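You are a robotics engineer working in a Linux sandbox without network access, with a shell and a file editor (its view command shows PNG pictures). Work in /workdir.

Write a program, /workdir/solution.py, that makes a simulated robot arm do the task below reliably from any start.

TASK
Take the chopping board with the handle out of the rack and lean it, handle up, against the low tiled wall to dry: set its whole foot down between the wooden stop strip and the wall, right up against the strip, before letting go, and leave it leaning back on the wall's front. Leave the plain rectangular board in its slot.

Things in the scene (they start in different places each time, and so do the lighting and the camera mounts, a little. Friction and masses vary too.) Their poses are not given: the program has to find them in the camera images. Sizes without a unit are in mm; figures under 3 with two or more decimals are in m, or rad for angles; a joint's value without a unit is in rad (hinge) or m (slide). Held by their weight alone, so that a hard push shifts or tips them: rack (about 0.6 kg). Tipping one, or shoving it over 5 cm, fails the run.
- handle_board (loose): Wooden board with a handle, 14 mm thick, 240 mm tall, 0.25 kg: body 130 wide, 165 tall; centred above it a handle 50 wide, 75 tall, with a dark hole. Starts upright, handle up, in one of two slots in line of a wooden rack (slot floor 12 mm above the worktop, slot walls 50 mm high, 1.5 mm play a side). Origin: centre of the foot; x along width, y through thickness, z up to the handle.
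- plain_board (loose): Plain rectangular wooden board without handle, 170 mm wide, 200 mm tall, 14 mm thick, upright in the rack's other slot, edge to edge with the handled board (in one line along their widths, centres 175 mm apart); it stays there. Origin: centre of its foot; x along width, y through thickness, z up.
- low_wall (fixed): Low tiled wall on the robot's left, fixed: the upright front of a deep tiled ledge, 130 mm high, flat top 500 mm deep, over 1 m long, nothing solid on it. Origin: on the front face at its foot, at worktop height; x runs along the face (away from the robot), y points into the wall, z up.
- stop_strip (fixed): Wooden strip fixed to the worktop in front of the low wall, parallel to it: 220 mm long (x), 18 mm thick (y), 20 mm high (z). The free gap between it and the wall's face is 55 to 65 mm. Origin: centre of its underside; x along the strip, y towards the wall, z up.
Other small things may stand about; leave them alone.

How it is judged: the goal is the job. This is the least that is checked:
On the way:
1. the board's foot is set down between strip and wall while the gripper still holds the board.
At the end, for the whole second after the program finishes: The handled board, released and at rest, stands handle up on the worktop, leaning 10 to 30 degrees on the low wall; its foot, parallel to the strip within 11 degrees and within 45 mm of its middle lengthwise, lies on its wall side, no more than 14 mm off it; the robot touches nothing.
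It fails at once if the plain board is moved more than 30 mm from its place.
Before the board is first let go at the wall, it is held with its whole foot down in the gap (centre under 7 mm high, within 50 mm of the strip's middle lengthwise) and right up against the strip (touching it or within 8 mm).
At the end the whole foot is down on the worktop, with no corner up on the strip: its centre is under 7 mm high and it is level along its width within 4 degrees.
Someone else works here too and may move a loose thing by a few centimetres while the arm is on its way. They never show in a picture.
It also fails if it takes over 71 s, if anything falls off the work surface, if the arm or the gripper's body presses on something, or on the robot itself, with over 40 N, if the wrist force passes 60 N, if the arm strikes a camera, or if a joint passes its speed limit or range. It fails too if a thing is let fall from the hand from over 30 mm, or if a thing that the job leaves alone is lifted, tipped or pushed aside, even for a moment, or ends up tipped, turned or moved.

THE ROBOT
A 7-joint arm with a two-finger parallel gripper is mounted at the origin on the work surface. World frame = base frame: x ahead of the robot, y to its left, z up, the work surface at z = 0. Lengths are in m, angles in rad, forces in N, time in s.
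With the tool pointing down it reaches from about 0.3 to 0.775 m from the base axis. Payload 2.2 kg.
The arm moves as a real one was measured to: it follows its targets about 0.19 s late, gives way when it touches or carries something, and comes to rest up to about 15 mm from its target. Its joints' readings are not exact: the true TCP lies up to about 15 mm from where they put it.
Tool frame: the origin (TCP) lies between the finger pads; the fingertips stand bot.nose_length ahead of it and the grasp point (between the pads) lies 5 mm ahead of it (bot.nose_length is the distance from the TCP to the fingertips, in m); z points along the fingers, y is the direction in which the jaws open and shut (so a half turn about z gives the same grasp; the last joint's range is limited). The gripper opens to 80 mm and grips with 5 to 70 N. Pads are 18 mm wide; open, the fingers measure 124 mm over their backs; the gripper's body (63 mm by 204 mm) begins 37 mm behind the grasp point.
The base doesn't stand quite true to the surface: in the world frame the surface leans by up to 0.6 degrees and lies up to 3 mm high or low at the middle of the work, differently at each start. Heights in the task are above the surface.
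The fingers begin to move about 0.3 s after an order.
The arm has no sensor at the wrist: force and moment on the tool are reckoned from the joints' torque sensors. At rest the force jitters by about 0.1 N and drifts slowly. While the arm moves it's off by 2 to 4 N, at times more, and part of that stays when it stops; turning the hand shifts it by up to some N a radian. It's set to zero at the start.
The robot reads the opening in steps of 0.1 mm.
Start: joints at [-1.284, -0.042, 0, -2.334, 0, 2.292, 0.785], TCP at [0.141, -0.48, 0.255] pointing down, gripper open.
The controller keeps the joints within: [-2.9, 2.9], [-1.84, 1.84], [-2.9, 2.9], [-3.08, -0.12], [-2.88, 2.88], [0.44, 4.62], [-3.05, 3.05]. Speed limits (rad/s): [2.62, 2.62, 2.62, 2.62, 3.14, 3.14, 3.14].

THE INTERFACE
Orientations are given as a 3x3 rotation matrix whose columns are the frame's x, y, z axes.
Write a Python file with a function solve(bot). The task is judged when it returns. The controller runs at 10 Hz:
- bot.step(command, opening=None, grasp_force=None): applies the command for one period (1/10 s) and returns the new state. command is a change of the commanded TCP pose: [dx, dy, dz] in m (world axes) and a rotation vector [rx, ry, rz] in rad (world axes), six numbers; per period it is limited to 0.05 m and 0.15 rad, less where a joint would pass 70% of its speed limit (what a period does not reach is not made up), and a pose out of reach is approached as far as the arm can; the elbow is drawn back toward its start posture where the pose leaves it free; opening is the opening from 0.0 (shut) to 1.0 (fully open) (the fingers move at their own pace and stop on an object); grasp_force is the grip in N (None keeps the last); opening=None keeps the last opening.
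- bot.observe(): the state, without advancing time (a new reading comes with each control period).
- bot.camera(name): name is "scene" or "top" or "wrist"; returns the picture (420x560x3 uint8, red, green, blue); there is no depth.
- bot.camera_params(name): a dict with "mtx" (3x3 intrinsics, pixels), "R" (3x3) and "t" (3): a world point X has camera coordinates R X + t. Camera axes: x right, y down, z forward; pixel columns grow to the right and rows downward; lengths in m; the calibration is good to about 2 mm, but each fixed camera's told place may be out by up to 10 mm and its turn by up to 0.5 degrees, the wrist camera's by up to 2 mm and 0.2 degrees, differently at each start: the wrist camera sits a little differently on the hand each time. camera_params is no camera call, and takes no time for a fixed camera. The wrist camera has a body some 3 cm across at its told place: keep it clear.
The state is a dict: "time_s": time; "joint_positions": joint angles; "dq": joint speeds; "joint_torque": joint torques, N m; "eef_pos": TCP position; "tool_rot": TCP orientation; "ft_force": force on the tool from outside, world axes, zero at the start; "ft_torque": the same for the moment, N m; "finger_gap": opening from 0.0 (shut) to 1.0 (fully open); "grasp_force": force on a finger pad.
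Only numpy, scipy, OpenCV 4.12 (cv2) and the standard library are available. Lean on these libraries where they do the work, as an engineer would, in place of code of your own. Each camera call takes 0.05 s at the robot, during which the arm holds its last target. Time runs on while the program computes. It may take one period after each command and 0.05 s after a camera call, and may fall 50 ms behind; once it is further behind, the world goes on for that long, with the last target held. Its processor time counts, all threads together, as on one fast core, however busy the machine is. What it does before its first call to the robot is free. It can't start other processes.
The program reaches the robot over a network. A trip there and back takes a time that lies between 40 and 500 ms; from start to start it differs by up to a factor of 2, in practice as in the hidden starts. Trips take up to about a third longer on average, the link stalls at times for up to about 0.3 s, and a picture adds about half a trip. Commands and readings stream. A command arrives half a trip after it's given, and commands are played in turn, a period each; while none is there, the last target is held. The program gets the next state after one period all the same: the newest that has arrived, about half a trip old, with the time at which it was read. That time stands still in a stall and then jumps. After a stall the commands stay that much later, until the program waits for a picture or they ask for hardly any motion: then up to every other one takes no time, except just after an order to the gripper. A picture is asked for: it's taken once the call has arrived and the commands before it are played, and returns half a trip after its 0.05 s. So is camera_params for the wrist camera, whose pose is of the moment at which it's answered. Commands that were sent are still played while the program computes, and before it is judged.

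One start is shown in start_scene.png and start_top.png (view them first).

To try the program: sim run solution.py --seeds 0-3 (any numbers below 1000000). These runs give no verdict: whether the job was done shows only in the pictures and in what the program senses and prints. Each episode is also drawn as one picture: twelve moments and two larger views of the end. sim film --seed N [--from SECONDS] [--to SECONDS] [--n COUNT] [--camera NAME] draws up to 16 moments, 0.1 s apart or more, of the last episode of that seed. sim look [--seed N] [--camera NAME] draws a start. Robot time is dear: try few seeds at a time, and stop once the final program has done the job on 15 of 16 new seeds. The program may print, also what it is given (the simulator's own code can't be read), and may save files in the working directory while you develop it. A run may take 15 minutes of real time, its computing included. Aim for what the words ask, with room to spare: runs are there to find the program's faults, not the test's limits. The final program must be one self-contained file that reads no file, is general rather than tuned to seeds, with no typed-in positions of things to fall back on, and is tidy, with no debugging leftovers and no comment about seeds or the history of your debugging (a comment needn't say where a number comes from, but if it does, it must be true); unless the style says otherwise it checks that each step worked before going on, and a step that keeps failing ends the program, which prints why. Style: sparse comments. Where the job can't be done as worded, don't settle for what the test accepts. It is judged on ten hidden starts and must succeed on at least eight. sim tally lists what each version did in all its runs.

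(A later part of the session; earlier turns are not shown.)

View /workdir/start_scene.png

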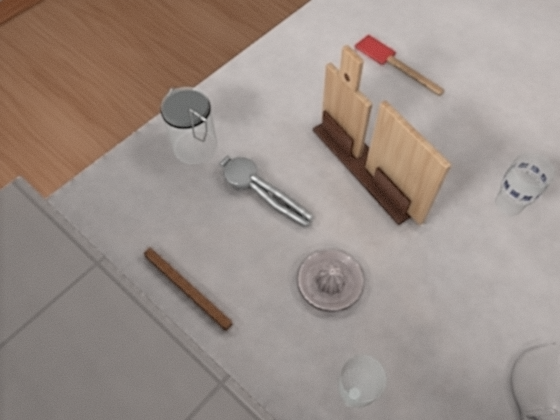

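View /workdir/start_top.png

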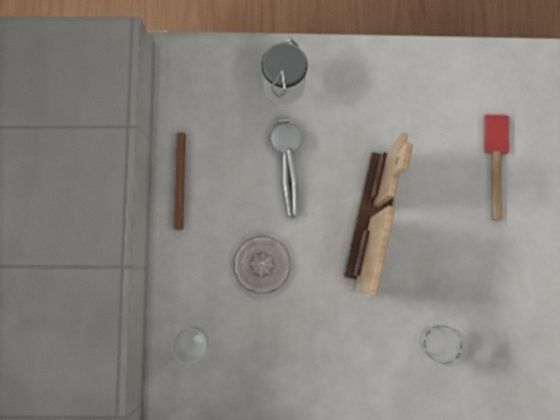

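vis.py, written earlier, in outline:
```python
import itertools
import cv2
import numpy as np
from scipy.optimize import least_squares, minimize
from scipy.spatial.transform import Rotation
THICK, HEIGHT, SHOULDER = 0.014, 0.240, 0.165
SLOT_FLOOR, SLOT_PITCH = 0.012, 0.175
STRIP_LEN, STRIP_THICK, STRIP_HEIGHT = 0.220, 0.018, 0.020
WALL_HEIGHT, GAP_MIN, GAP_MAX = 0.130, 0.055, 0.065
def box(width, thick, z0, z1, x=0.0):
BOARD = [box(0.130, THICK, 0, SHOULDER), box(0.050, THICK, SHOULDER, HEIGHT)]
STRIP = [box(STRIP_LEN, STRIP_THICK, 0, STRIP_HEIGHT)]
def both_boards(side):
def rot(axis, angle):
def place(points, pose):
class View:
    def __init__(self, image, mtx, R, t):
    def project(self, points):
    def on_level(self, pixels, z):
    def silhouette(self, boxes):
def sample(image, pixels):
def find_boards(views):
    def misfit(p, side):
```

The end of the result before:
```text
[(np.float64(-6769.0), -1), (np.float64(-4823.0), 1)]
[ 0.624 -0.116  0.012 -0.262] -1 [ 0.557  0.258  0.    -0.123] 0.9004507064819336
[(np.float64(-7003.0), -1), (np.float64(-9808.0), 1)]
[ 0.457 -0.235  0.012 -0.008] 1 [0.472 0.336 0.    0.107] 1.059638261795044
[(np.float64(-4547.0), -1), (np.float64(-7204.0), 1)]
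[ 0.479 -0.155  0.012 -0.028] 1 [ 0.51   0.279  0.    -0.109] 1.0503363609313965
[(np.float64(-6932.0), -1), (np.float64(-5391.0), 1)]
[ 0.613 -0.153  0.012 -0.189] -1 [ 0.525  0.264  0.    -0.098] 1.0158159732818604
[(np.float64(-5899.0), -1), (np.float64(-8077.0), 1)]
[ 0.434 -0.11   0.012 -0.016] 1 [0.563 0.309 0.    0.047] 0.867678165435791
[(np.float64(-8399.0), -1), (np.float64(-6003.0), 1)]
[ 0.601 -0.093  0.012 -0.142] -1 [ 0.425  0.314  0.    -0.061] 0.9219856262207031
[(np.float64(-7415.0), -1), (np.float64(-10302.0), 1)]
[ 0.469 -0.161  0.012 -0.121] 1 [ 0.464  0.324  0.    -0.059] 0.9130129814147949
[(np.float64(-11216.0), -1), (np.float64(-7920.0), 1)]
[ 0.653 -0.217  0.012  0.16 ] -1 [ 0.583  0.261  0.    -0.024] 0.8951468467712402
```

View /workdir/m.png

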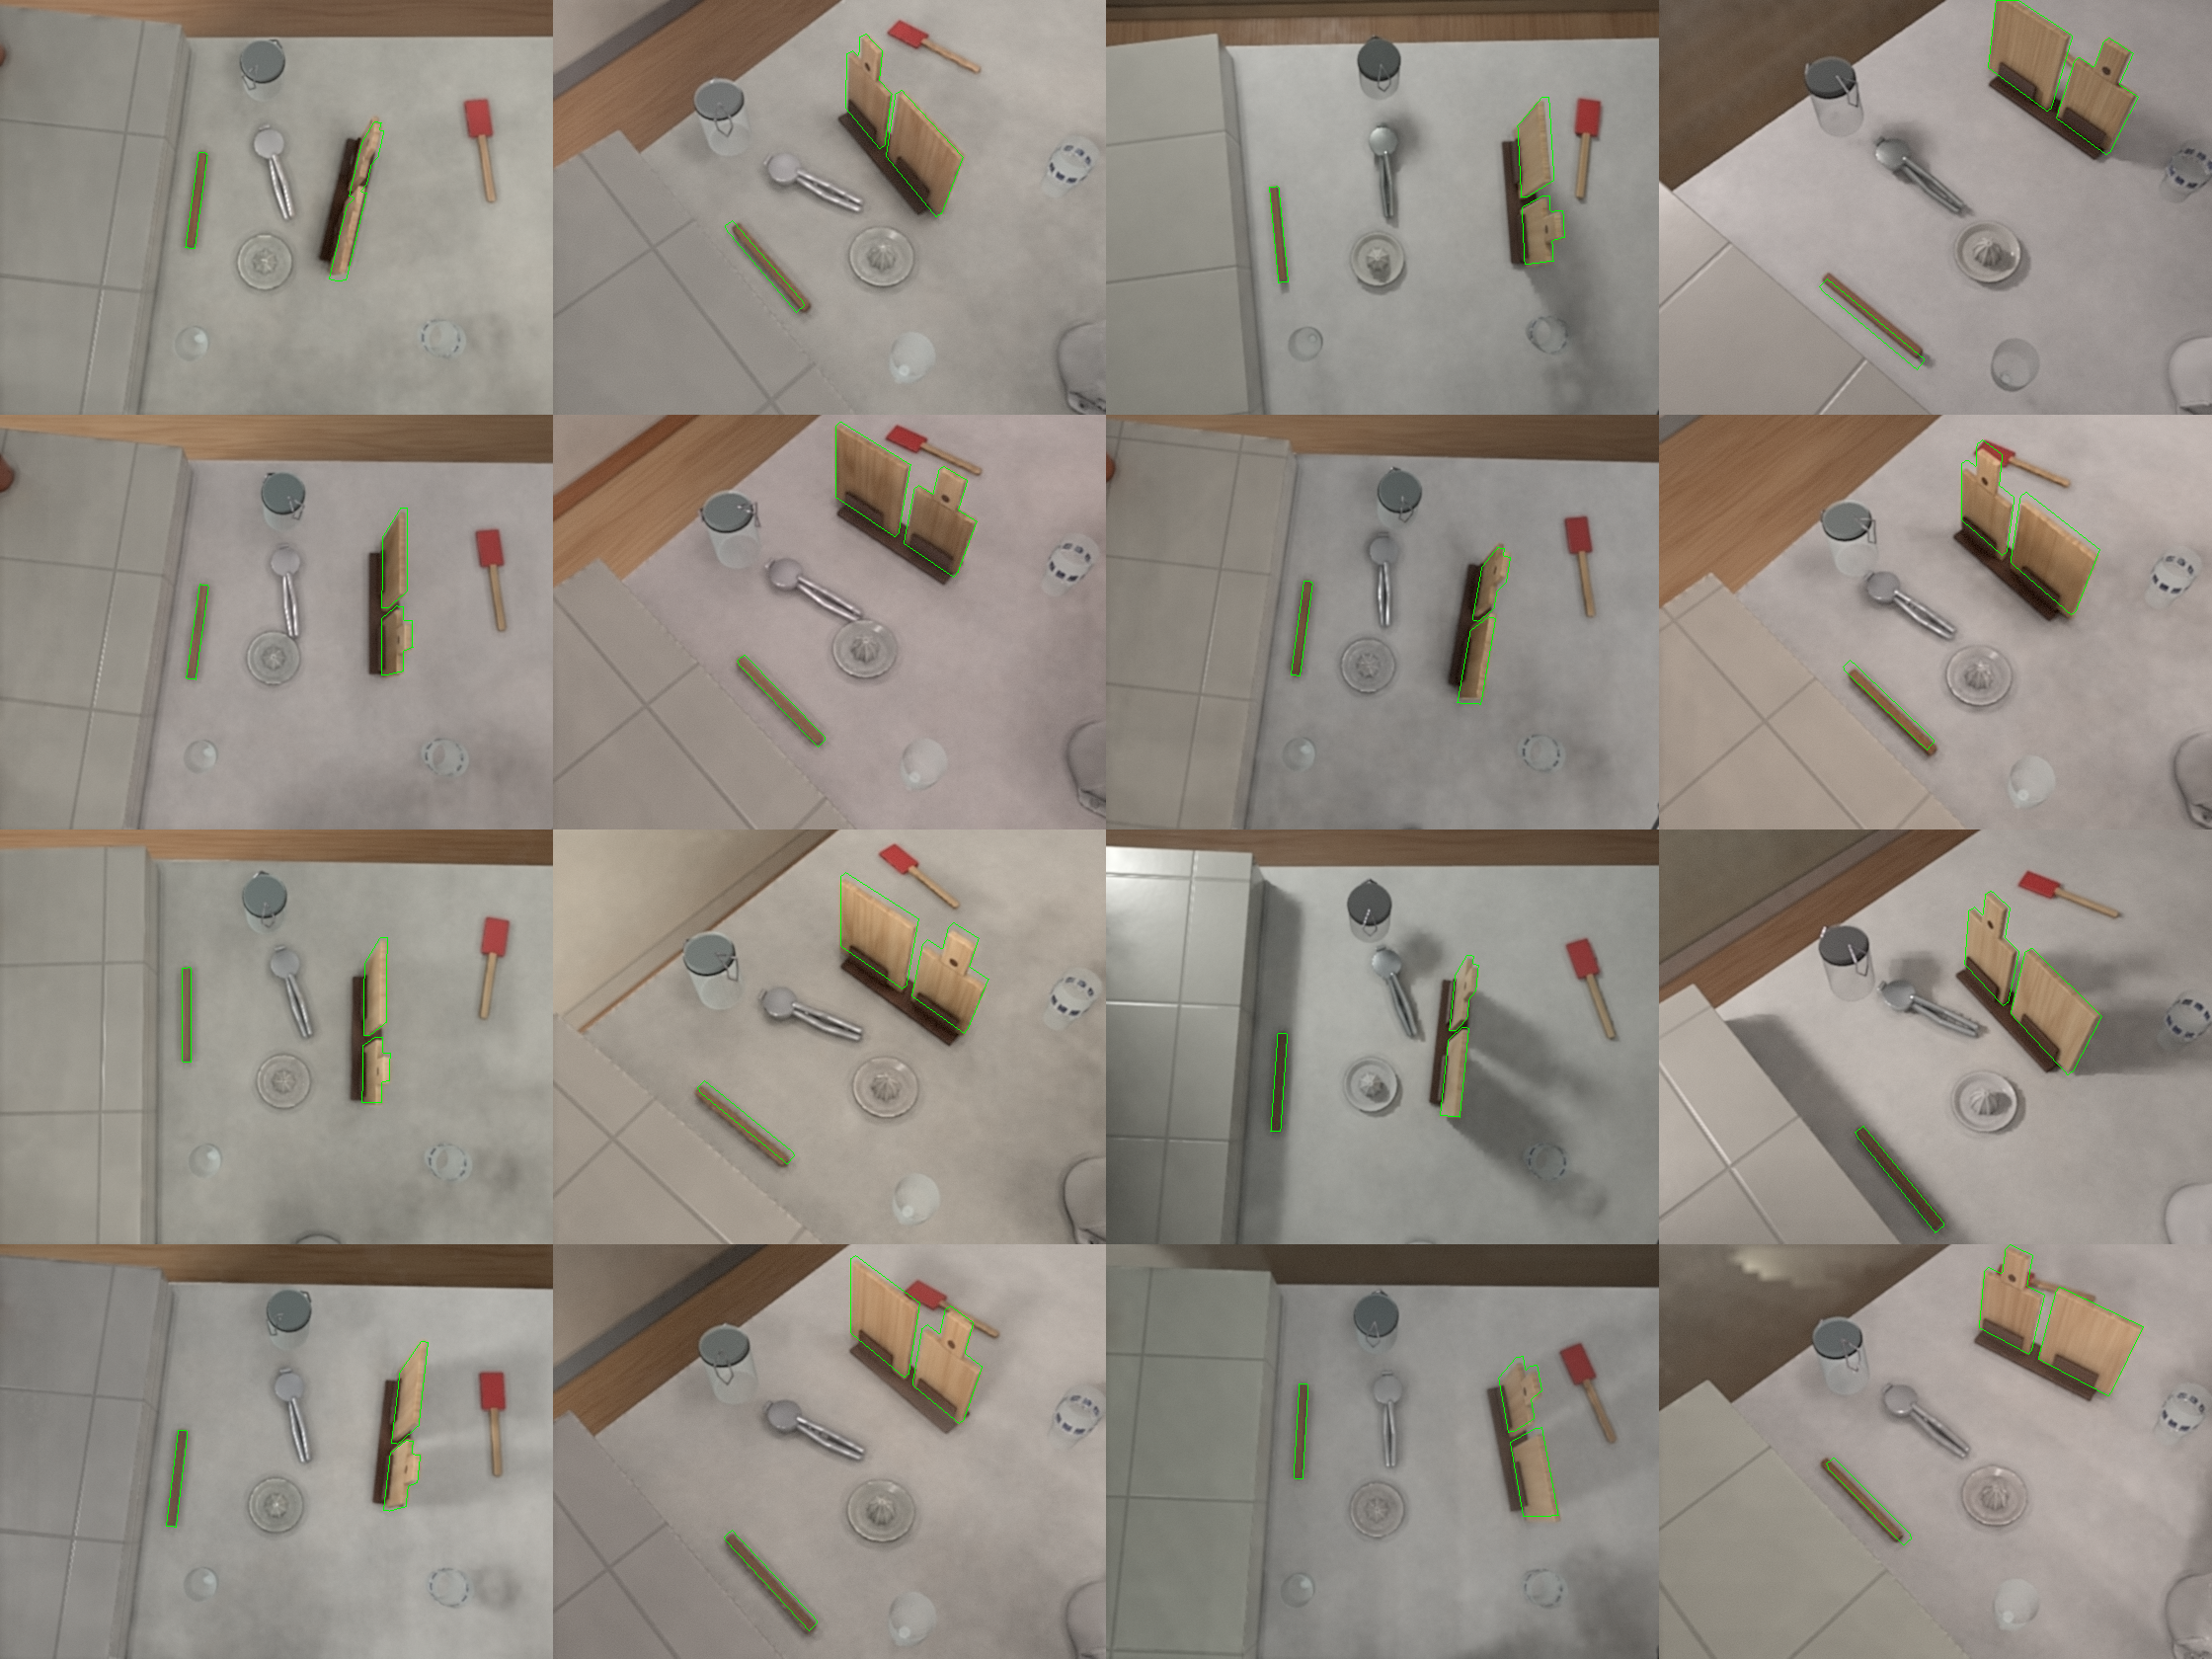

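```bash
cd /workdir; cat > exp1.py <<'E'
import pickle,time
def down(yaw): return rot('z',yaw)@np.diag([1.,-1,-1])
def rv(R): return Rotation.from_matrix(R).as_rotvec()
class Arm:
    def __init__(s,bot):
        s.bot=bot; s.s=bot.observe(); s.p=s.s['eef_pos'].copy(); s.R=s.s['tool_rot'].copy(); s.log=[]
    def send(s,p,R,**k):
        s.s=s.bot.step(np.r_[p-s.p,rv(R@s.R.T)],**k); s.p,s.R=p.copy(),R
        s.log.append((s.p,s.R,s.s))
    def move(s,p,R,n):
        p0,R0=s.p,s.R; w=rv(R@R0.T)
        for i in range(1,n+1):
            u=(1-np.cos(np.pi*i/n))/2
            s.send(p0+(p-p0)*u,Rotation.from_rotvec(w*u).as_matrix()@R0)
    def wait(s,n):
        for i in range(n): s.send(s.p,s.R)
def solve(bot):
    np.set_printoptions(precision=4,suppress=True,linewidth=150)
    a=Arm(bot); D={}
    for c in ('top','scene'): D[c]=(bot.camera(c),bot.camera_params(c))
    V=[View(D[c][0],**D[c][1]) for c in ('top','scene')]
    b,side=find_boards(V); st=find_strip(V[0]); D['fit']=(b,side,st)
    def shot(n):
        a.wait(8); im=bot.camera('wrist'); p=bot.camera_params('wrist'); a.wait(1); s=a.s; R=s['tool_rot']
        D[n]=(im,p,s)
        print(n,s['time_s'],'err',(s['eef_pos']-a.p)*1000,np.degrees(rv(R@a.R.T)),'F',s['ft_force'],s['ft_torque'],'cam',R.T@(-p['R'].T@p['t']-s['eef_pos']))
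    a.move(a.p+[0,0,.1],a.R,8)
    a.move(place(np.array([0,-.10,.32]),b),down(b[3]),25); shot('side')
    a.move(place(np.array([0,0,.30]),b),down(b[3]),12); shot('hover')
    for k in range(12): a.send(a.p+[0,.001,0],a.R)
    a.wait(5)
    for k in range(12): a.send(a.p+[0,-.001,0],a.R)
    a.wait(5)
    for k in range(12): a.send(a.p+[0,0,-.001],a.R)
    a.wait(5)
    shot('hover2')
    a.move(place(np.array([0,0.02,.36]),st),down(st[3]),20); shot('strip')
    D['log']=a.log
    pickle.dump(D,open(f'd/e1_{int(b[0]*1000)}.pk','wb'))
E
cat vis.py exp1.py > p1.py; sim run p1.py --seeds 0-1; ls d
```

```text
seed 0: ran (19.57 s, 0.22 s of it while the program computed)
  peaks (forces smoothed over 0.04 s; joint_speed as a share of its limit): {'wrist_N': 1.12, 'joint_speed': 0.18}
  printed:
    [(np.float64(-6781.0), -1), (np.float64(-4826.0), 1)]
    side 5.4583 err [-2.1434 -0.1053 -3.6713] [-0.71   -0.3422 -0.6738] F [-5.6715 -1.4021 -0.5286] [-0.206   0.9961  0.2028] cam [ 0.066   0.0116 -0.078 ]
    hover 8.0667 err [-3.444  -1.7917 -0.6965] [-0.5581  1.1971  0.2613] F [-2.3286  0.0232 -1.3359] [-0.0018  0.3852  0.0991] cam [ 0.066   0.0116 -0.0781]
    hover2 14.6333 err [-3.0275 -1.2925  0.8537] [-0.6344  1.2597 -0.5844] F [-4.8244 -1.4697  0.1759] [-0.1863  0.7911  0.1762] cam [ 0.066   0.0116 -0.0781]
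    strip 18.0917 err [-2.2636 -2.4157 -3.4513] [ 0.3855 -0.3065  0.2135] F [-5.9796 -1.848  -1.7397] [-0.3479  1.0347  0.2425] cam [ 0.066   0.0116 -0.078 ]
seed 1: ran (19.9 s, 0.6 s of it while the program computed)
  peaks (forces smoothed over 0.04 s; joint_speed as a share of its limit): {'wrist_N': 1.3, 'joint_speed': 0.27}
  printed:
    [(np.float64(-6999.0), -1), (np.float64(-9802.0), 1)]
    side 5.8417 err [-3.7253  4.6136 -1.6727] [ 0.6174  0.0729 -0.9567] F [0.742  4.4616 2.2659] [ 0.0553 -0.1825  0.3673] cam [ 0.0661  0.0116 -0.0781]
    hover 8.4667 err [ 1.1233 -2.739  -2.7222] [0.3267 1.4255 0.6697] F [1.8712 3.7748 1.8264] [ 0.0781 -0.2243  0.3449] cam [ 0.0661  0.0116 -0.0781]
    hover2 15.025 err [-2.242   0.8476  1.4732] [ 0.4264  0.9687 -0.4157] F [2.4312 5.4405 0.5848] [ 0.1495 -0.1283  0.4878] cam [ 0.066   0.0116 -0.0781]
    strip 18.425 err [-0.9681 -2.3762 -4.2531] [ 0.2961 -0.329   0.1384] F [0.6461 3.7113 0.8348] [ 0.1348 -0.0779  0.3069] cam [ 0.066   0.0116 -0.078 ]
seed 0 drawn, picture: /workdir/pics/film_10_0.png
seed 1 drawn, picture: /workdir/pics/film_10_1.png
2 run
e1_457.pk
e1_624.pk
p0_0.pk
p0_1.pk
p0_2.pk
p0_3.pk
p0_4.pk
p0_5.pk
p0_6.pk
p0_7.pk
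```

```bash
cd /workdir; cat > t2.py <<'E'
from vis import *
import pickle,time
np.set_printoptions(precision=1,suppress=True,linewidth=160)
o=[]
for f in ('624','457'):
    D=pickle.load(open(f'd/e1_{f}.pk','rb')); p,side,s=D['fit']
    for n in ('side','hover','strip'):
        v=View(D[n][0],**D[n][1])
        im=v.image[...,::-1].copy()
        for m in (v.silhouette([place(b,p) for b in both_boards(side)]),v.silhouette([place(b,s) for b in STRIP])):
            cv2.drawContours(im,cv2.findContours(m,cv2.RETR_LIST,cv2.CHAIN_APPROX_NONE)[0],-1,(0,255,0),1)
        o.append(im)
cv2.imwrite('m.png',np.vstack([np.hstack(o[k:k+3]) for k in (0,3)]))
for p,R,s in D['log'][:150]:
    print('%.2f'%s['time_s'],p*1000,(s['eef_pos']-p)*1000,np.degrees(Rotation.from_matrix(s['tool_rot']@R.T).as_rotvec()),s['ft_force'],s['ft_torque']*10)
E
python3 t2.py
```

View /workdir/m.png

```text
1.23 [ 141.4 -479.5  258.5] [ 0.   0.  -3.8] [-0.  0.  0.] [-0.2  0.3  0.1] [ 0.1  0.1 -0.2]
1.31 [ 141.4 -479.5  269.3] [ -0.    0.  -14.6] [ 0.  0. -0.] [-0.1  0.4  0.1] [ 0.1  0.  -0.2]
1.43 [ 141.4 -479.5  285.5] [ -0.    0.  -30.9] [ 0.  0. -0.] [-0.2  0.3  0.2] [-0.1  0.1 -0.1]
1.52 [ 141.4 -479.5  304.7] [  0.  -0. -50.] [-0. -0. -0.] [-0.2  0.3  0.2] [0.1 0.2 0. ]
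1.62 [ 141.4 -479.5  323.8] [  0.2  -0.6 -67.1] [-0. -0. -0.] [ 0.9  1.2 -0.8] [ 0.2 -0.2  0.8]
1.73 [ 141.4 -479.5  340. ] [  0.4  -1.5 -75.1] [ 0.1  0.  -0. ] [ 1.1  1.6 -1.4] [ 0.8 -0.3  1. ]
1.82 [ 141.4 -479.5  350.9] [  0.7  -2.5 -72. ] [ 0.1  0.  -0. ] [-0.9  0.2 -0.6] [-0.1  0.2 -0.8]
1.93 [ 141.4 -479.5  354.7] [  0.9  -3.1 -54.2] [-0. -0. -0.] [2.  3.  0.5] [ 0.5 -0.4  1.6]
2.02 [ 142.7 -478.9  354.6] [ -0.4  -3.5 -35.2] [-0.2 -0.1 -0.3] [-0.2  1.6 -1.6] [ 2.2  0.  -0.2]
2.12 [ 146.4 -477.2  354.3] [ -4.3  -4.4 -17.5] [-0.4 -0.1 -1.1] [ 0.4 -0.8  0.5] [ 0.4 -0.   0.4]
2.23 [ 152.5 -474.4  353.9] [-10.7  -6.3  -5.4] [-0.6 -0.2 -2.6] [1.8 2.7 1.5] [ 0.5 -0.4  1.4]
2.33 [ 160.9 -470.5  353.3] [-19.3  -9.6  -1.4] [-0.6 -0.2 -4.5] [-1.1  1.8 -0.2] [ 1.4  0.6 -0.8]
2.42 [ 171.5 -465.6  352.5] [-29.1 -13.9  -0.7] [-0.6 -0.2 -6.9] [-0.5  2.2  0.3] [ 0.7  0.6 -0.2]
2.52 [ 184.1 -459.8  351.6] [-38.1 -18.4   0.1] [-0.5 -0.1 -9.1] [-0.4  1.   0.1] [0.3 0.4 0.1]
2.62 [ 198.5 -453.2  350.6] [-46.  -22.8   1.1] [ -0.5  -0.1 -11.1] [ 1.6  1.3 -0.7] [ 1.1 -0.   1.6]
2.72 [ 214.6 -445.8  349.4] [-52.8 -27.    2.1] [ -0.5  -0.  -12.8] [ 0.1  1.7 -1.7] [2.  0.3 0.3]
2.81 [ 231.9 -437.9  348.2] [-59.6 -30.9   2.8] [ -0.5   0.1 -14.6] [1.2 0.2 1.2] [-0.8 -0.3  1.3]
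2.92 [ 250.3 -429.4  346.8] [-63.6 -33.1   3. ] [ -0.4   0.2 -15.6] [-0.1 -0.4 -2. ] [1.6 0.4 0. ]
3.02 [ 269.5 -420.6  345.5] [-66.6 -34.3   3.3] [ -0.4   0.4 -16.4] [2.1 2.1 1.1] [-0.3 -0.7  2.2]
3.12 [ 289.1 -411.6  344.1] [-70.  -35.1   3.9] [ -0.4   0.5 -17.2] [ 1.2  2.2 -0.7] [ 1.3 -0.3  1.6]
3.23 [ 308.9 -402.5  342.6] [-72.7 -35.2   4.8] [ -0.4   0.6 -17.8] [ 1.5  2.7 -0.4] [ 1.1 -0.5  1.8]
3.32 [ 328.5 -393.5  341.2] [-76.7 -35.4   5.7] [ -0.5   0.7 -18.6] [0.7 2.2 1.3] [-0.2 -0.8  1.3]
3.42 [ 347.7 -384.6  339.8] [-77.1 -32.7   5.5] [ -0.4   0.9 -18.3] [ 0.7  3.4 -0.8] [1.8 0.  1.9]
3.49 [ 366.1 -376.2  338.5] [-83.8 -33.6   5.4] [ -0.4   1.  -19.6] [ 1.9  1.8 -3.4] [3.1 0.8 2.3]
3.62 [ 383.4 -368.2  337.3] [-76.9 -27.1   4.4] [ -0.3   1.2 -17.6] [ 2.   2.5 -1.6] [1.9 0.  2.5]
3.72 [ 399.4 -360.9  336.1] [-75.7 -25.5   4.5] [ -0.3   1.2 -17.2] [ 0.9  3.  -0.1] [ 1.2 -0.5  2.1]
3.81 [ 413.9 -354.2  335.1] [-73.1 -23.8   4.5] [ -0.3   1.2 -16.5] [ 0.2  3.5 -0.6] [1.6 0.1 2.2]
3.92 [ 426.5 -348.4  334.2] [-66.2 -20.4   4. ] [ -0.2   1.1 -14.9] [ 2.3  3.4 -0.8] [ 1.6 -0.5  3.2]
4.03 [ 437.1 -343.5  333.4] [-58.4 -16.6   3.3] [ -0.1   1.  -13.1] [-0.6  2.6 -1.3] [1.7 0.8 1.4]
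4.12 [ 445.5 -339.7  332.8] [-52.4 -13.9   2.8] [  0.1   0.8 -11.8] [2.1 1.9 1. ] [ 0.4 -1.5  2.1]
4.22 [ 451.6 -336.9  332.4] [-44.1 -10.2   2. ] [ 0.2  0.7 -9.9] [ 0.2  3.7 -1.3] [1.7 0.7 2.6]
4.33 [ 455.3 -335.2  332.1] [-34.2  -6.    1.1] [ 0.4  0.5 -7.7] [-0.9  4.5 -0.3] [1.5 0.3 2.9]
4.42 [ 456.6 -334.6  332. ] [-24.9  -2.1   0.3] [ 0.5  0.4 -5.7] [1.2 1.6 0.1] [ 0.6 -0.5  1.5]
4.53 [ 456.6 -334.6  332. ] [-16.4   1.2  -0.5] [ 0.6  0.2 -3.8] [ 1.4  5.1 -1.9] [2.1 1.  4. ]
4.62 [ 456.6 -334.6  332. ] [-10.1   3.6  -1.2] [ 0.7  0.1 -2.5] [1.7 3.1 0.3] [ 0.9 -0.8  2.7]
4.72 [ 456.6 -334.6  332. ] [-6.   5.1 -1.7] [ 0.7  0.1 -1.6] [ 1.2  5.  -1. ] [1.8 0.5 4.1]
4.83 [ 456.6 -334.6  332. ] [-4.   5.7 -1.9] [ 0.7  0.1 -1.2] [2.2 4.9 1.4] [ 1.  -1.8  4.3]
4.92 [ 456.6 -334.6  332. ] [-3.5  5.5 -1.9] [ 0.7  0.  -1.1] [1.3 3.2 0.9] [ 0.6 -1.   2.8]
5.03 [ 456.6 -334.6  332. ] [-3.6  5.  -1.7] [ 0.7  0.  -1. ] [2.1 3.3 0.7] [ 0.7 -1.1  3.2]
5.11 [ 456.6 -334.6  332. ] [-3.8  4.6 -1.6] [ 0.7  0.  -1. ] [1.6 4.2 1.5] [ 0.8 -1.4  3.8]
5.22 [ 456.6 -334.6  332. ] [-3.9  4.5 -1.6] [ 0.7  0.  -1. ] [2.  5.1 2. ] [ 0.8 -1.9  4.5]
5.84 [ 456.6 -334.6  332. ] [-3.7  4.6 -1.7] [ 0.6  0.1 -1. ] [0.7 4.5 2.3] [ 0.6 -1.8  3.7]
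5.95 [ 456.6 -332.9  331.7] [-3.8  2.9 -1.3] [ 0.6  0.1 -1. ] [0.2 4.8 2.1] [ 0.8 -1.6  4. ]
6.05 [ 456.6 -327.9  330.7] [-3.8 -2.2 -0.3] [ 0.6  0.1 -1. ] [0.4 4.6 2.2] [ 0.6 -1.7  3.7]
6.15 [ 456.7 -319.9  329.1] [ -3.9 -10.2   1.2] [ 0.6  0.1 -1. ] [0.  4.8 1.8] [ 0.8 -1.2  3.9]
6.22 [ 456.8 -309.6  327. ] [ -3.9 -20.4   3.3] [ 0.6  0.1 -0.9] [-0.5  4.7  1.8] [ 0.7 -1.1  3.7]
6.32 [ 456.9 -297.5  324.6] [ -3.1 -31.2   5.7] [ 0.6  0.1 -0.8] [-0.5  5.4  0.3] [1.2 0.1 4.3]
6.45 [ 457.  -284.6  322. ] [ -0.6 -39.4   7.4] [ 0.7  0.2 -0.2] [1.9 4.1 0.9] [ 0.6 -0.8  3.9]
6.55 [ 457.1 -271.6  319.4] [  1.4 -45.5   7. ] [0.9 0.5 0.2] [2.5 5.7 0.2] [ 1.1 -0.9  5.3]
6.64 [ 457.2 -259.6  317. ] [  2.9 -49.    5.8] [1.1 0.8 0.4] [2.5 5.2 0.5] [ 1.1 -1.4  5. ]
6.74 [ 457.2 -249.2  314.9] [  4.1 -48.1   4.4] [1.1 1.1 0.5] [1.8 3.  0.6] [ 0.4 -1.3  2.9]
6.84 [ 457.3 -241.3  313.3] [  4.6 -43.6   3.3] [1.  1.3 0.6] [ 2.3  4.6 -2.2] [1.7 0.6 4. ]
6.94 [ 457.3 -236.3  312.3] [  4.6 -36.1   2.2] [0.9 1.4 0.7] [2.4 4.9 1.5] [ 1.1 -2.2  4.3]
7.05 [ 457.3 -234.6  312. ] [  4.2 -25.2   0.8] [0.7 1.4 0.7] [ 3.3  3.4 -1.2] [ 1.5 -0.4  3.2]
7.14 [ 457.3 -234.6  312. ] [  3.6 -16.3  -0.5] [0.5 1.5 0.7] [0.9 4.4 0.2] [ 1.6 -0.7  3.3]
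7.24 [ 457.3 -234.6  312. ] [ 2.7 -9.3 -1.5] [0.4 1.5 0.8] [ 0.7  4.5 -0.5] [ 1.7 -0.1  3.3]
7.35 [ 457.3 -234.6  312. ] [ 1.9 -4.8 -2.2] [0.3 1.5 0.8] [1.6 3.3 0.3] [ 1.3 -1.1  2.6]
7.42 [ 457.3 -234.6  312. ] [ 1.5 -3.3 -2.5] [0.3 1.5 0.8] [0.3 3.5 0.2] [ 1.3 -0.6  2.7]
7.54 [ 457.3 -234.6  312. ] [ 1.2 -2.7 -2.7] [0.3 1.5 0.7] [-0.2  4.7  0.1] [ 1.6 -0.3  3.6]
7.65 [ 457.3 -234.6  312. ] [ 1.1 -2.8 -2.8] [0.3 1.5 0.7] [1.1 3.8 0.1] [ 1.2 -0.7  3.3]
7.73 [ 457.3 -234.6  312. ] [ 1.  -3.  -2.8] [0.3 1.5 0.7] [1.8 4.3 0.7] [ 1.3 -1.2  3.8]
7.83 [ 457.3 -234.6  312. ] [ 1.  -3.  -2.8] [0.3 1.5 0.7] [1.8 4.1 1.1] [ 1.1 -1.6  3.7]
8.47 [ 457.3 -234.6  312. ] [ 1.1 -2.7 -2.7] [0.3 1.4 0.7] [1.9 3.8 1.8] [ 0.8 -2.2  3.4]
8.58 [ 457.3 -233.6  312. ] [ 1.1 -3.8 -2.7] [0.3 1.4 0.7] [1.8 3.7 1.8] [ 0.8 -2.2  3.4]
8.67 [ 457.3 -232.6  312. ] [ 1.1 -4.8 -2.7] [0.3 1.4 0.7] [1.7 3.8 1.9] [ 0.8 -2.3  3.3]
8.78 [ 457.3 -231.6  312. ] [ 1.1 -5.8 -2.7] [0.3 1.4 0.7] [1.8 4.3 1.8] [ 0.9 -2.2  3.8]
8.88 [ 457.3 -230.6  312. ] [ 1.2 -6.5 -2.8] [0.3 1.4 0.7] [1.1 3.7 2.3] [ 0.7 -2.3  3.3]
8.97 [ 457.3 -229.6  312. ] [ 1.3 -6.8 -3. ] [0.4 1.4 0.7] [0.7 4.9 0.2] [ 1.3 -0.6  4. ]
9.08 [ 457.3 -228.6  312. ] [ 1.6 -6.7 -3.2] [0.4 1.5 0.7] [3.1 2.7 0.1] [ 0.8 -1.1  2.9]
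9.18 [ 457.3 -227.6  312. ] [ 1.7 -6.7 -3.2] [0.4 1.5 0.7] [2.2 2.5 0.9] [ 0.6 -1.7  2.5]
9.28 [ 457.3 -226.6  312. ] [ 1.8 -6.5 -3.2] [0.4 1.5 0.7] [ 0.8  5.3 -0.2] [ 1.7 -0.4  4.3]
9.38 [ 457.3 -225.6  312. ] [ 1.8 -6.5 -3.1] [0.4 1.5 0.7] [ 0.9  4.4 -0.3] [ 1.5 -0.3  3.7]
9.47 [ 457.3 -224.6  312. ] [ 1.7 -6.6 -3.1] [0.4 1.5 0.7] [ 2.3  3.2 -0.4] [ 1.1 -0.6  3. ]
9.57 [ 457.3 -223.6  312. ] [ 1.7 -6.6 -3. ] [0.4 1.5 0.7] [2.3 4.8 0.8] [ 1.3 -1.5  4.3]
9.68 [ 457.3 -222.6  312. ] [ 1.7 -6.5 -3. ] [0.4 1.5 0.7] [2.8 4.3 1. ] [ 1.2 -1.8  4.1]
9.78 [ 457.3 -222.6  312. ] [ 1.7 -5.7 -3. ] [0.4 1.5 0.7] [-0.5  4.1  1.4] [ 1.  -1.2  3.2]
9.88 [ 457.3 -222.6  312. ] [ 1.7 -4.7 -3.1] [0.4 1.5 0.7] [-0.4  3.8 -0.7] [1.4 0.5 2.9]
9.98 [ 457.3 -222.6  312. ] [ 1.7 -3.6 -3.1] [0.4 1.5 0.7] [ 0.2  2.9 -1.6] [1.4 1.  2.3]
10.07 [ 457.3 -222.6  312. ] [ 1.7 -2.9 -3. ] [0.4 1.5 0.7] [ 1.9  3.2 -0. ] [ 1.  -0.8  2.9]
10.18 [ 457.3 -222.6  312. ] [ 1.7 -2.6 -3. ] [0.4 1.4 0.6] [2.7 3.1 0.5] [ 0.9 -1.3  3. ]
10.28 [ 457.3 -223.6  312. ] [ 1.6 -1.6 -3. ] [0.4 1.4 0.6] [2.5 2.9 0.2] [ 0.9 -1.   2.9]
10.38 [ 457.3 -224.6  312. ] [ 1.5 -0.7 -3. ] [0.4 1.4 0.6] [2.6 2.9 0.3] [ 1.  -1.3  2.9]
10.47 [ 457.3 -225.6  312. ] [ 1.5  0.2 -3. ] [0.4 1.4 0.6] [2.9 3.4 0.7] [ 1.  -1.7  3.4]
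10.58 [ 457.3 -226.6  312. ] [ 1.4  1.  -2.9] [0.4 1.4 0.6] [ 2.7  4.2 -0.1] [ 1.4 -1.   3.8]
10.66 [ 457.3 -227.6  312. ] [ 1.2  1.6 -2.9] [0.4 1.4 0.5] [ 2.9  3.4 -0.1] [ 1.2 -1.   3.3]
10.75 [ 457.3 -228.6  312. ] [ 1.   1.9 -2.9] [0.4 1.4 0.5] [ 2.7  3.  -0.2] [ 1.  -0.9  2.9]
10.88 [ 457.3 -229.6  312. ] [ 0.5  1.8 -2.9] [0.4 1.3 0.3] [4.4 4.4 0.1] [ 1.4 -1.5  4.6]
10.98 [ 457.3 -230.6  312. ] [ 0.2  2.  -2.8] [0.4 1.3 0.2] [ 2.5  4.9 -0.2] [ 1.6 -0.8  4.5]
11.08 [ 457.3 -231.6  312. ] [-0.1  2.3 -2.8] [0.4 1.3 0.1] [ 2.7  5.5 -0.5] [ 1.9 -0.6  5. ]
11.17 [ 457.3 -232.6  312. ] [-0.3  2.7 -2.8] [0.4 1.3 0.1] [2.6 4.  0. ] [ 1.3 -1.   3.7]
11.28 [ 457.3 -233.6  312. ] [-0.7  2.9 -2.7] [ 0.4  1.3 -0. ] [ 1.5  2.9 -0.7] [ 1.2 -0.1  2.6]
11.38 [ 457.3 -234.6  312. ] [-1.   3.2 -2.7] [ 0.4  1.2 -0.1] [3.3 4.8 0.3] [ 1.5 -1.3  4.6]
11.46 [ 457.3 -234.6  312. ] [-1.2  2.6 -2.7] [ 0.4  1.2 -0.2] [2.4 3.7 0.7] [ 1.  -1.5  3.4]
11.58 [ 457.3 -234.6  312. ] [-1.5  1.8 -2.6] [ 0.4  1.2 -0.3] [ 3.3  4.7 -0.4] [ 1.5 -0.7  4.4]
11.68 [ 457.3 -234.6  312. ] [-1.8  1.1 -2.6] [ 0.4  1.2 -0.4] [ 1.6  3.2 -1.1] [1.3 0.2 3. ]
11.77 [ 457.3 -234.6  312. ] [-2.   0.6 -2.6] [ 0.4  1.2 -0.4] [ 2.   4.6 -2.1] [1.9 1.  4.2]
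11.88 [ 457.3 -234.6  312. ] [-2.1  0.4 -2.6] [ 0.4  1.2 -0.5] [ 1.4  2.9 -1.4] [1.2 0.4 2.6]
11.97 [ 457.3 -234.6  311. ] [-2.1  0.4 -1.6] [ 0.4  1.2 -0.4] [ 1.5  2.9 -1. ] [1.1 0.1 2.6]
12.08 [ 457.3 -234.6  310. ] [-2.   0.5 -0.6] [ 0.4  1.2 -0.4] [ 1.6  2.5 -0.6] [ 0.9 -0.2  2.3]
12.18 [ 457.3 -234.6  309. ] [-2.   0.6  0.4] [ 0.4  1.2 -0.4] [ 1.9  2.5 -0.9] [1.  0.  2.4]
12.28 [ 457.3 -234.6  308. ] [-2.   0.6  1.4] [ 0.4  1.1 -0.4] [ 1.4  2.9 -0.2] [ 1.  -0.3  2.6]
12.38 [ 457.3 -234.6  307. ] [-1.9  0.5  2.5] [ 0.4  1.1 -0.4] [ 1.2  2.6 -0.2] [ 0.9 -0.3  2.3]
12.48 [ 457.3 -234.6  306. ] [-1.8  0.5  3.5] [ 0.4  1.1 -0.4] [1.2 3.2 0.9] [ 0.8 -1.2  2.7]
12.58 [ 457.3 -234.6  305. ] [-1.7  0.4  4.5] [ 0.4  1.  -0.4] [1.1 4.1 1.6] [ 0.9 -1.7  3.5]
12.66 [ 457.3 -234.6  304. ] [-1.7  0.4  5.2] [ 0.4  1.  -0.4] [0.4 4.9 2.1] [ 1.  -1.9  3.9]
12.78 [ 457.3 -234.6  303. ] [-1.9  0.6  5.3] [ 0.4  1.  -0.4] [-0.5  4.6  0.6] [ 1.3 -0.5  3.3]
12.88 [ 457.3 -234.6  302. ] [-2.1  0.7  5.5] [ 0.4  1.  -0.4] [1.5 4.7 0.2] [ 1.5 -0.7  4. ]
12.97 [ 457.3 -234.6  301. ] [-2.3  0.8  5.7] [ 0.4  1.  -0.4] [2.4 4.2 0.5] [ 1.2 -1.3  3.8]
13.08 [ 457.3 -234.6  300. ] [-2.3  0.8  5.6] [ 0.4  1.  -0.4] [2.  4.4 0.5] [ 1.4 -1.1  3.9]
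13.18 [ 457.3 -234.6  300. ] [-2.3  0.8  4.6] [ 0.4  1.  -0.4] [0.6 3.4 0.2] [ 1.1 -0.5  2.8]
13.27 [ 457.3 -234.6  300. ] [-2.3  0.8  3.7] [ 0.4  1.  -0.4] [2.1 4.9 1. ] [ 1.3 -1.6  4.2]
13.38 [ 457.3 -234.6  300. ] [-2.3  0.8  2.6] [ 0.4  1.  -0.4] [2.7 3.9 1.1] [ 0.9 -1.7  3.6]
13.47 [ 457.3 -234.6  300. ] [-2.3  0.8  1.8] [ 0.4  1.  -0.4] [2.7 5.3 1.6] [ 1.2 -2.3  4.8]
13.57 [ 457.3 -234.6  300. ] [-2.3  0.8  1.5] [ 0.4  1.  -0.4] [2.8 4.9 1.2] [ 1.1 -2.   4.5]
13.68 [ 457.3 -234.6  300. ] [-2.3  0.8  1.5] [ 0.4  1.  -0.4] [2.7 4.9 1.1] [ 1.2 -1.9  4.4]
13.77 [ 457.3 -234.6  300. ] [-2.3  0.8  1.5] [ 0.4  1.  -0.4] [2.8 5.1 0.8] [ 1.3 -1.5  4.6]
13.88 [ 457.3 -234.6  300. ] [-2.3  0.8  1.5] [ 0.4  1.  -0.4] [2.8 5.2 0.7] [ 1.4 -1.4  4.7]
13.98 [ 457.3 -234.6  300. ] [-2.3  0.8  1.5] [ 0.4  1.  -0.4] [2.6 5.2 0.6] [ 1.5 -1.3  4.6]
14.08 [ 457.3 -234.6  300. ] [-2.3  0.8  1.5] [ 0.4  1.  -0.4] [2.6 5.3 0.7] [ 1.4 -1.4  4.6]
14.18 [ 457.3 -234.6  300. ] [-2.3  0.8  1.5] [ 0.4  1.  -0.4] [2.8 5.2 0.7] [ 1.6 -1.4  4.8]
14.28 [ 457.3 -234.6  300. ] [-2.3  0.8  1.5] [ 0.4  1.  -0.4] [2.6 5.3 0.7] [ 1.5 -1.4  4.8]
14.37 [ 457.3 -234.6  300. ] [-2.3  0.8  1.5] [ 0.4  1.  -0.4] [2.5 5.3 0.7] [ 1.5 -1.4  4.7]
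15.03 [ 457.3 -234.6  300. ] [-2.2  0.8  1.5] [ 0.4  1.  -0.4] [2.4 5.4 0.6] [ 1.5 -1.3  4.9]
15.12 [ 457.4 -231.   300.4] [-2.3 -2.8  1.1] [ 0.4  1.  -0.5] [2.3 5.3 0.7] [ 1.5 -1.4  4.8]
15.22 [ 457.6 -220.1  301.5] [ -2.5 -13.6   0. ] [ 0.4  1.  -0.6] [2.4 5.4 0.6] [ 1.5 -1.3  4.7]
15.32 [ 458.  -202.4  303.3] [ -2.9 -31.3  -1.8] [ 0.4  1.  -0.8] [2.6 5.1 0.2] [ 1.5 -1.1  4.8]
15.43 [ 458.5 -178.2  305.7] [ -3.1 -54.5  -4.5] [ 0.4  1.  -0.9] [2.4 3.8 1.1] [ 0.6 -1.4  3.9]
15.52 [ 459.1 -148.1  308.8] [ -2.7 -81.1  -8.3] [ 0.5  1.1 -0.9] [-0.   2.8 -0.9] [0.6 0.8 2.8]
15.62 [ 459.9 -112.9  312.4] [  -1.1 -106.2  -13.3] [ 0.5  1.3 -0.9] [ 0.5  2.9 -0.1] [ 0.  -0.3  3.5]
15.72 [460.7 -73.4 316.4] [   1.  -129.5  -17.4] [ 0.4  1.4 -1. ] [ 1.1  3.2 -1.1] [0.3 0.1 3.9]
15.82 [461.6 -30.7 320.7] [   4.2 -144.2  -19.8] [ 0.3  1.4 -1. ] [0.9 2.4 0. ] [-0.1 -0.8  3. ]
15.91 [462.5  14.4 325.3] [   6.2 -161.7  -21.5] [ 0.1  1.2 -1.1] [1.7 4.6 0.8] [ 0.7 -1.5  4.6]
16.02 [463.5  60.5 330. ] [   8.6 -163.   -21.1] [-0.   0.7 -1. ] [ 1.6  2.8 -0.6] [ 0.8 -0.1  2.8]
16.12 [464.4 106.7 334.7] [   9.  -166.4  -20.9] [-0.1  0.3 -0.9] [ 2.2  3.2 -0. ] [ 0.9 -0.9  3.4]
16.22 [465.4 151.7 339.3] [   7.9 -169.9  -20.8] [-0.2  0.  -0.9] [1.  4.7 0.9] [ 1.4 -1.2  4.2]
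16.31 [466.3 194.5 343.6] [   5.5 -170.3  -21. ] [-0.3 -0.2 -0.9] [ 2.8  4.4 -1.3] [1.9 0.4 3.8]
16.41 [467.1 234.  347.6] [   1.6 -163.7  -21.4] [-0.5 -0.4 -0.9] [4.  4.6 0.4] [ 1.9 -2.   4. ]
16.52 [467.8 269.2 351.2] [  -3.6 -146.9  -18.7] [-0.8 -0.9 -0.7] [ 2.   5.6 -0.9] [2.2 0.3 4.7]
16.62 [468.5 299.3 354.3] [  -7.4 -137.2  -15.7] [-0.6 -1.2 -0.6] [1.2 5.8 0.3] [2.3 0.  4.6]
16.70 [469.  323.5 356.7] [ -10.2 -126.4  -13.1] [-0.2 -1.4 -0.6] [0.1 4.6 0.1] [2.2 0.6 3.2]
16.82 [469.3 341.2 358.5] [-12.3 -97.2  -8.9] [ 0.2 -1.4 -0.4] [0.5 5.8 0. ] [2.4 0.5 4.2]
16.92 [469.6 352.  359.6] [-12.5 -78.4  -6.9] [ 0.3 -1.3 -0.2] [0.3 5.1 0.9] [ 2.2 -0.1  3.7]
17.02 [469.6 355.7 360. ] [-11.4 -52.5  -4.9] [ 0.4 -1.1  0.1] [2.1 4.8 1.3] [ 2.1 -1.1  3.4]
17.12 [469.6 355.7 360. ] [ -9.7 -30.9  -3.8] [ 0.5 -0.9  0.2] [0.1 6.5 1. ] [ 2.5 -0.4  4.6]
17.23 [469.6 355.7 360. ] [ -8.2 -14.8  -3.6] [ 0.6 -0.6  0.4] [ 1.6  7.2 -0.3] [ 3.1 -0.   5.3]
17.32 [469.6 355.7 360. ] [-6.7 -5.1 -3.9] [ 0.7 -0.3  0.5] [ 1.6  6.1 -1.8] [3.  1.2 4.6]
17.42 [469.6 355.7 360. ] [-5.  -1.8 -4.3] [ 0.8 -0.2  0.4] [1.5 4.9 0.2] [ 2.1 -0.7  3.7]
17.52 [469.6 355.7 360. ] [-3.  -1.8 -4.4] [ 0.7 -0.1  0.3] [ 0.8  3.7 -0.2] [ 1.5 -0.2  3.1]
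17.62 [469.6 355.7 360. ] [-1.9 -2.6 -4.1] [ 0.7 -0.1  0.2] [ 0.9  5.4 -0.3] [ 1.8 -0.1  4.6]
17.73 [469.6 355.7 360. ] [-1.3 -3.  -3.8] [ 0.6 -0.1  0.1] [ 1.1  6.2 -0.8] [2.2 0.4 5.2]
```

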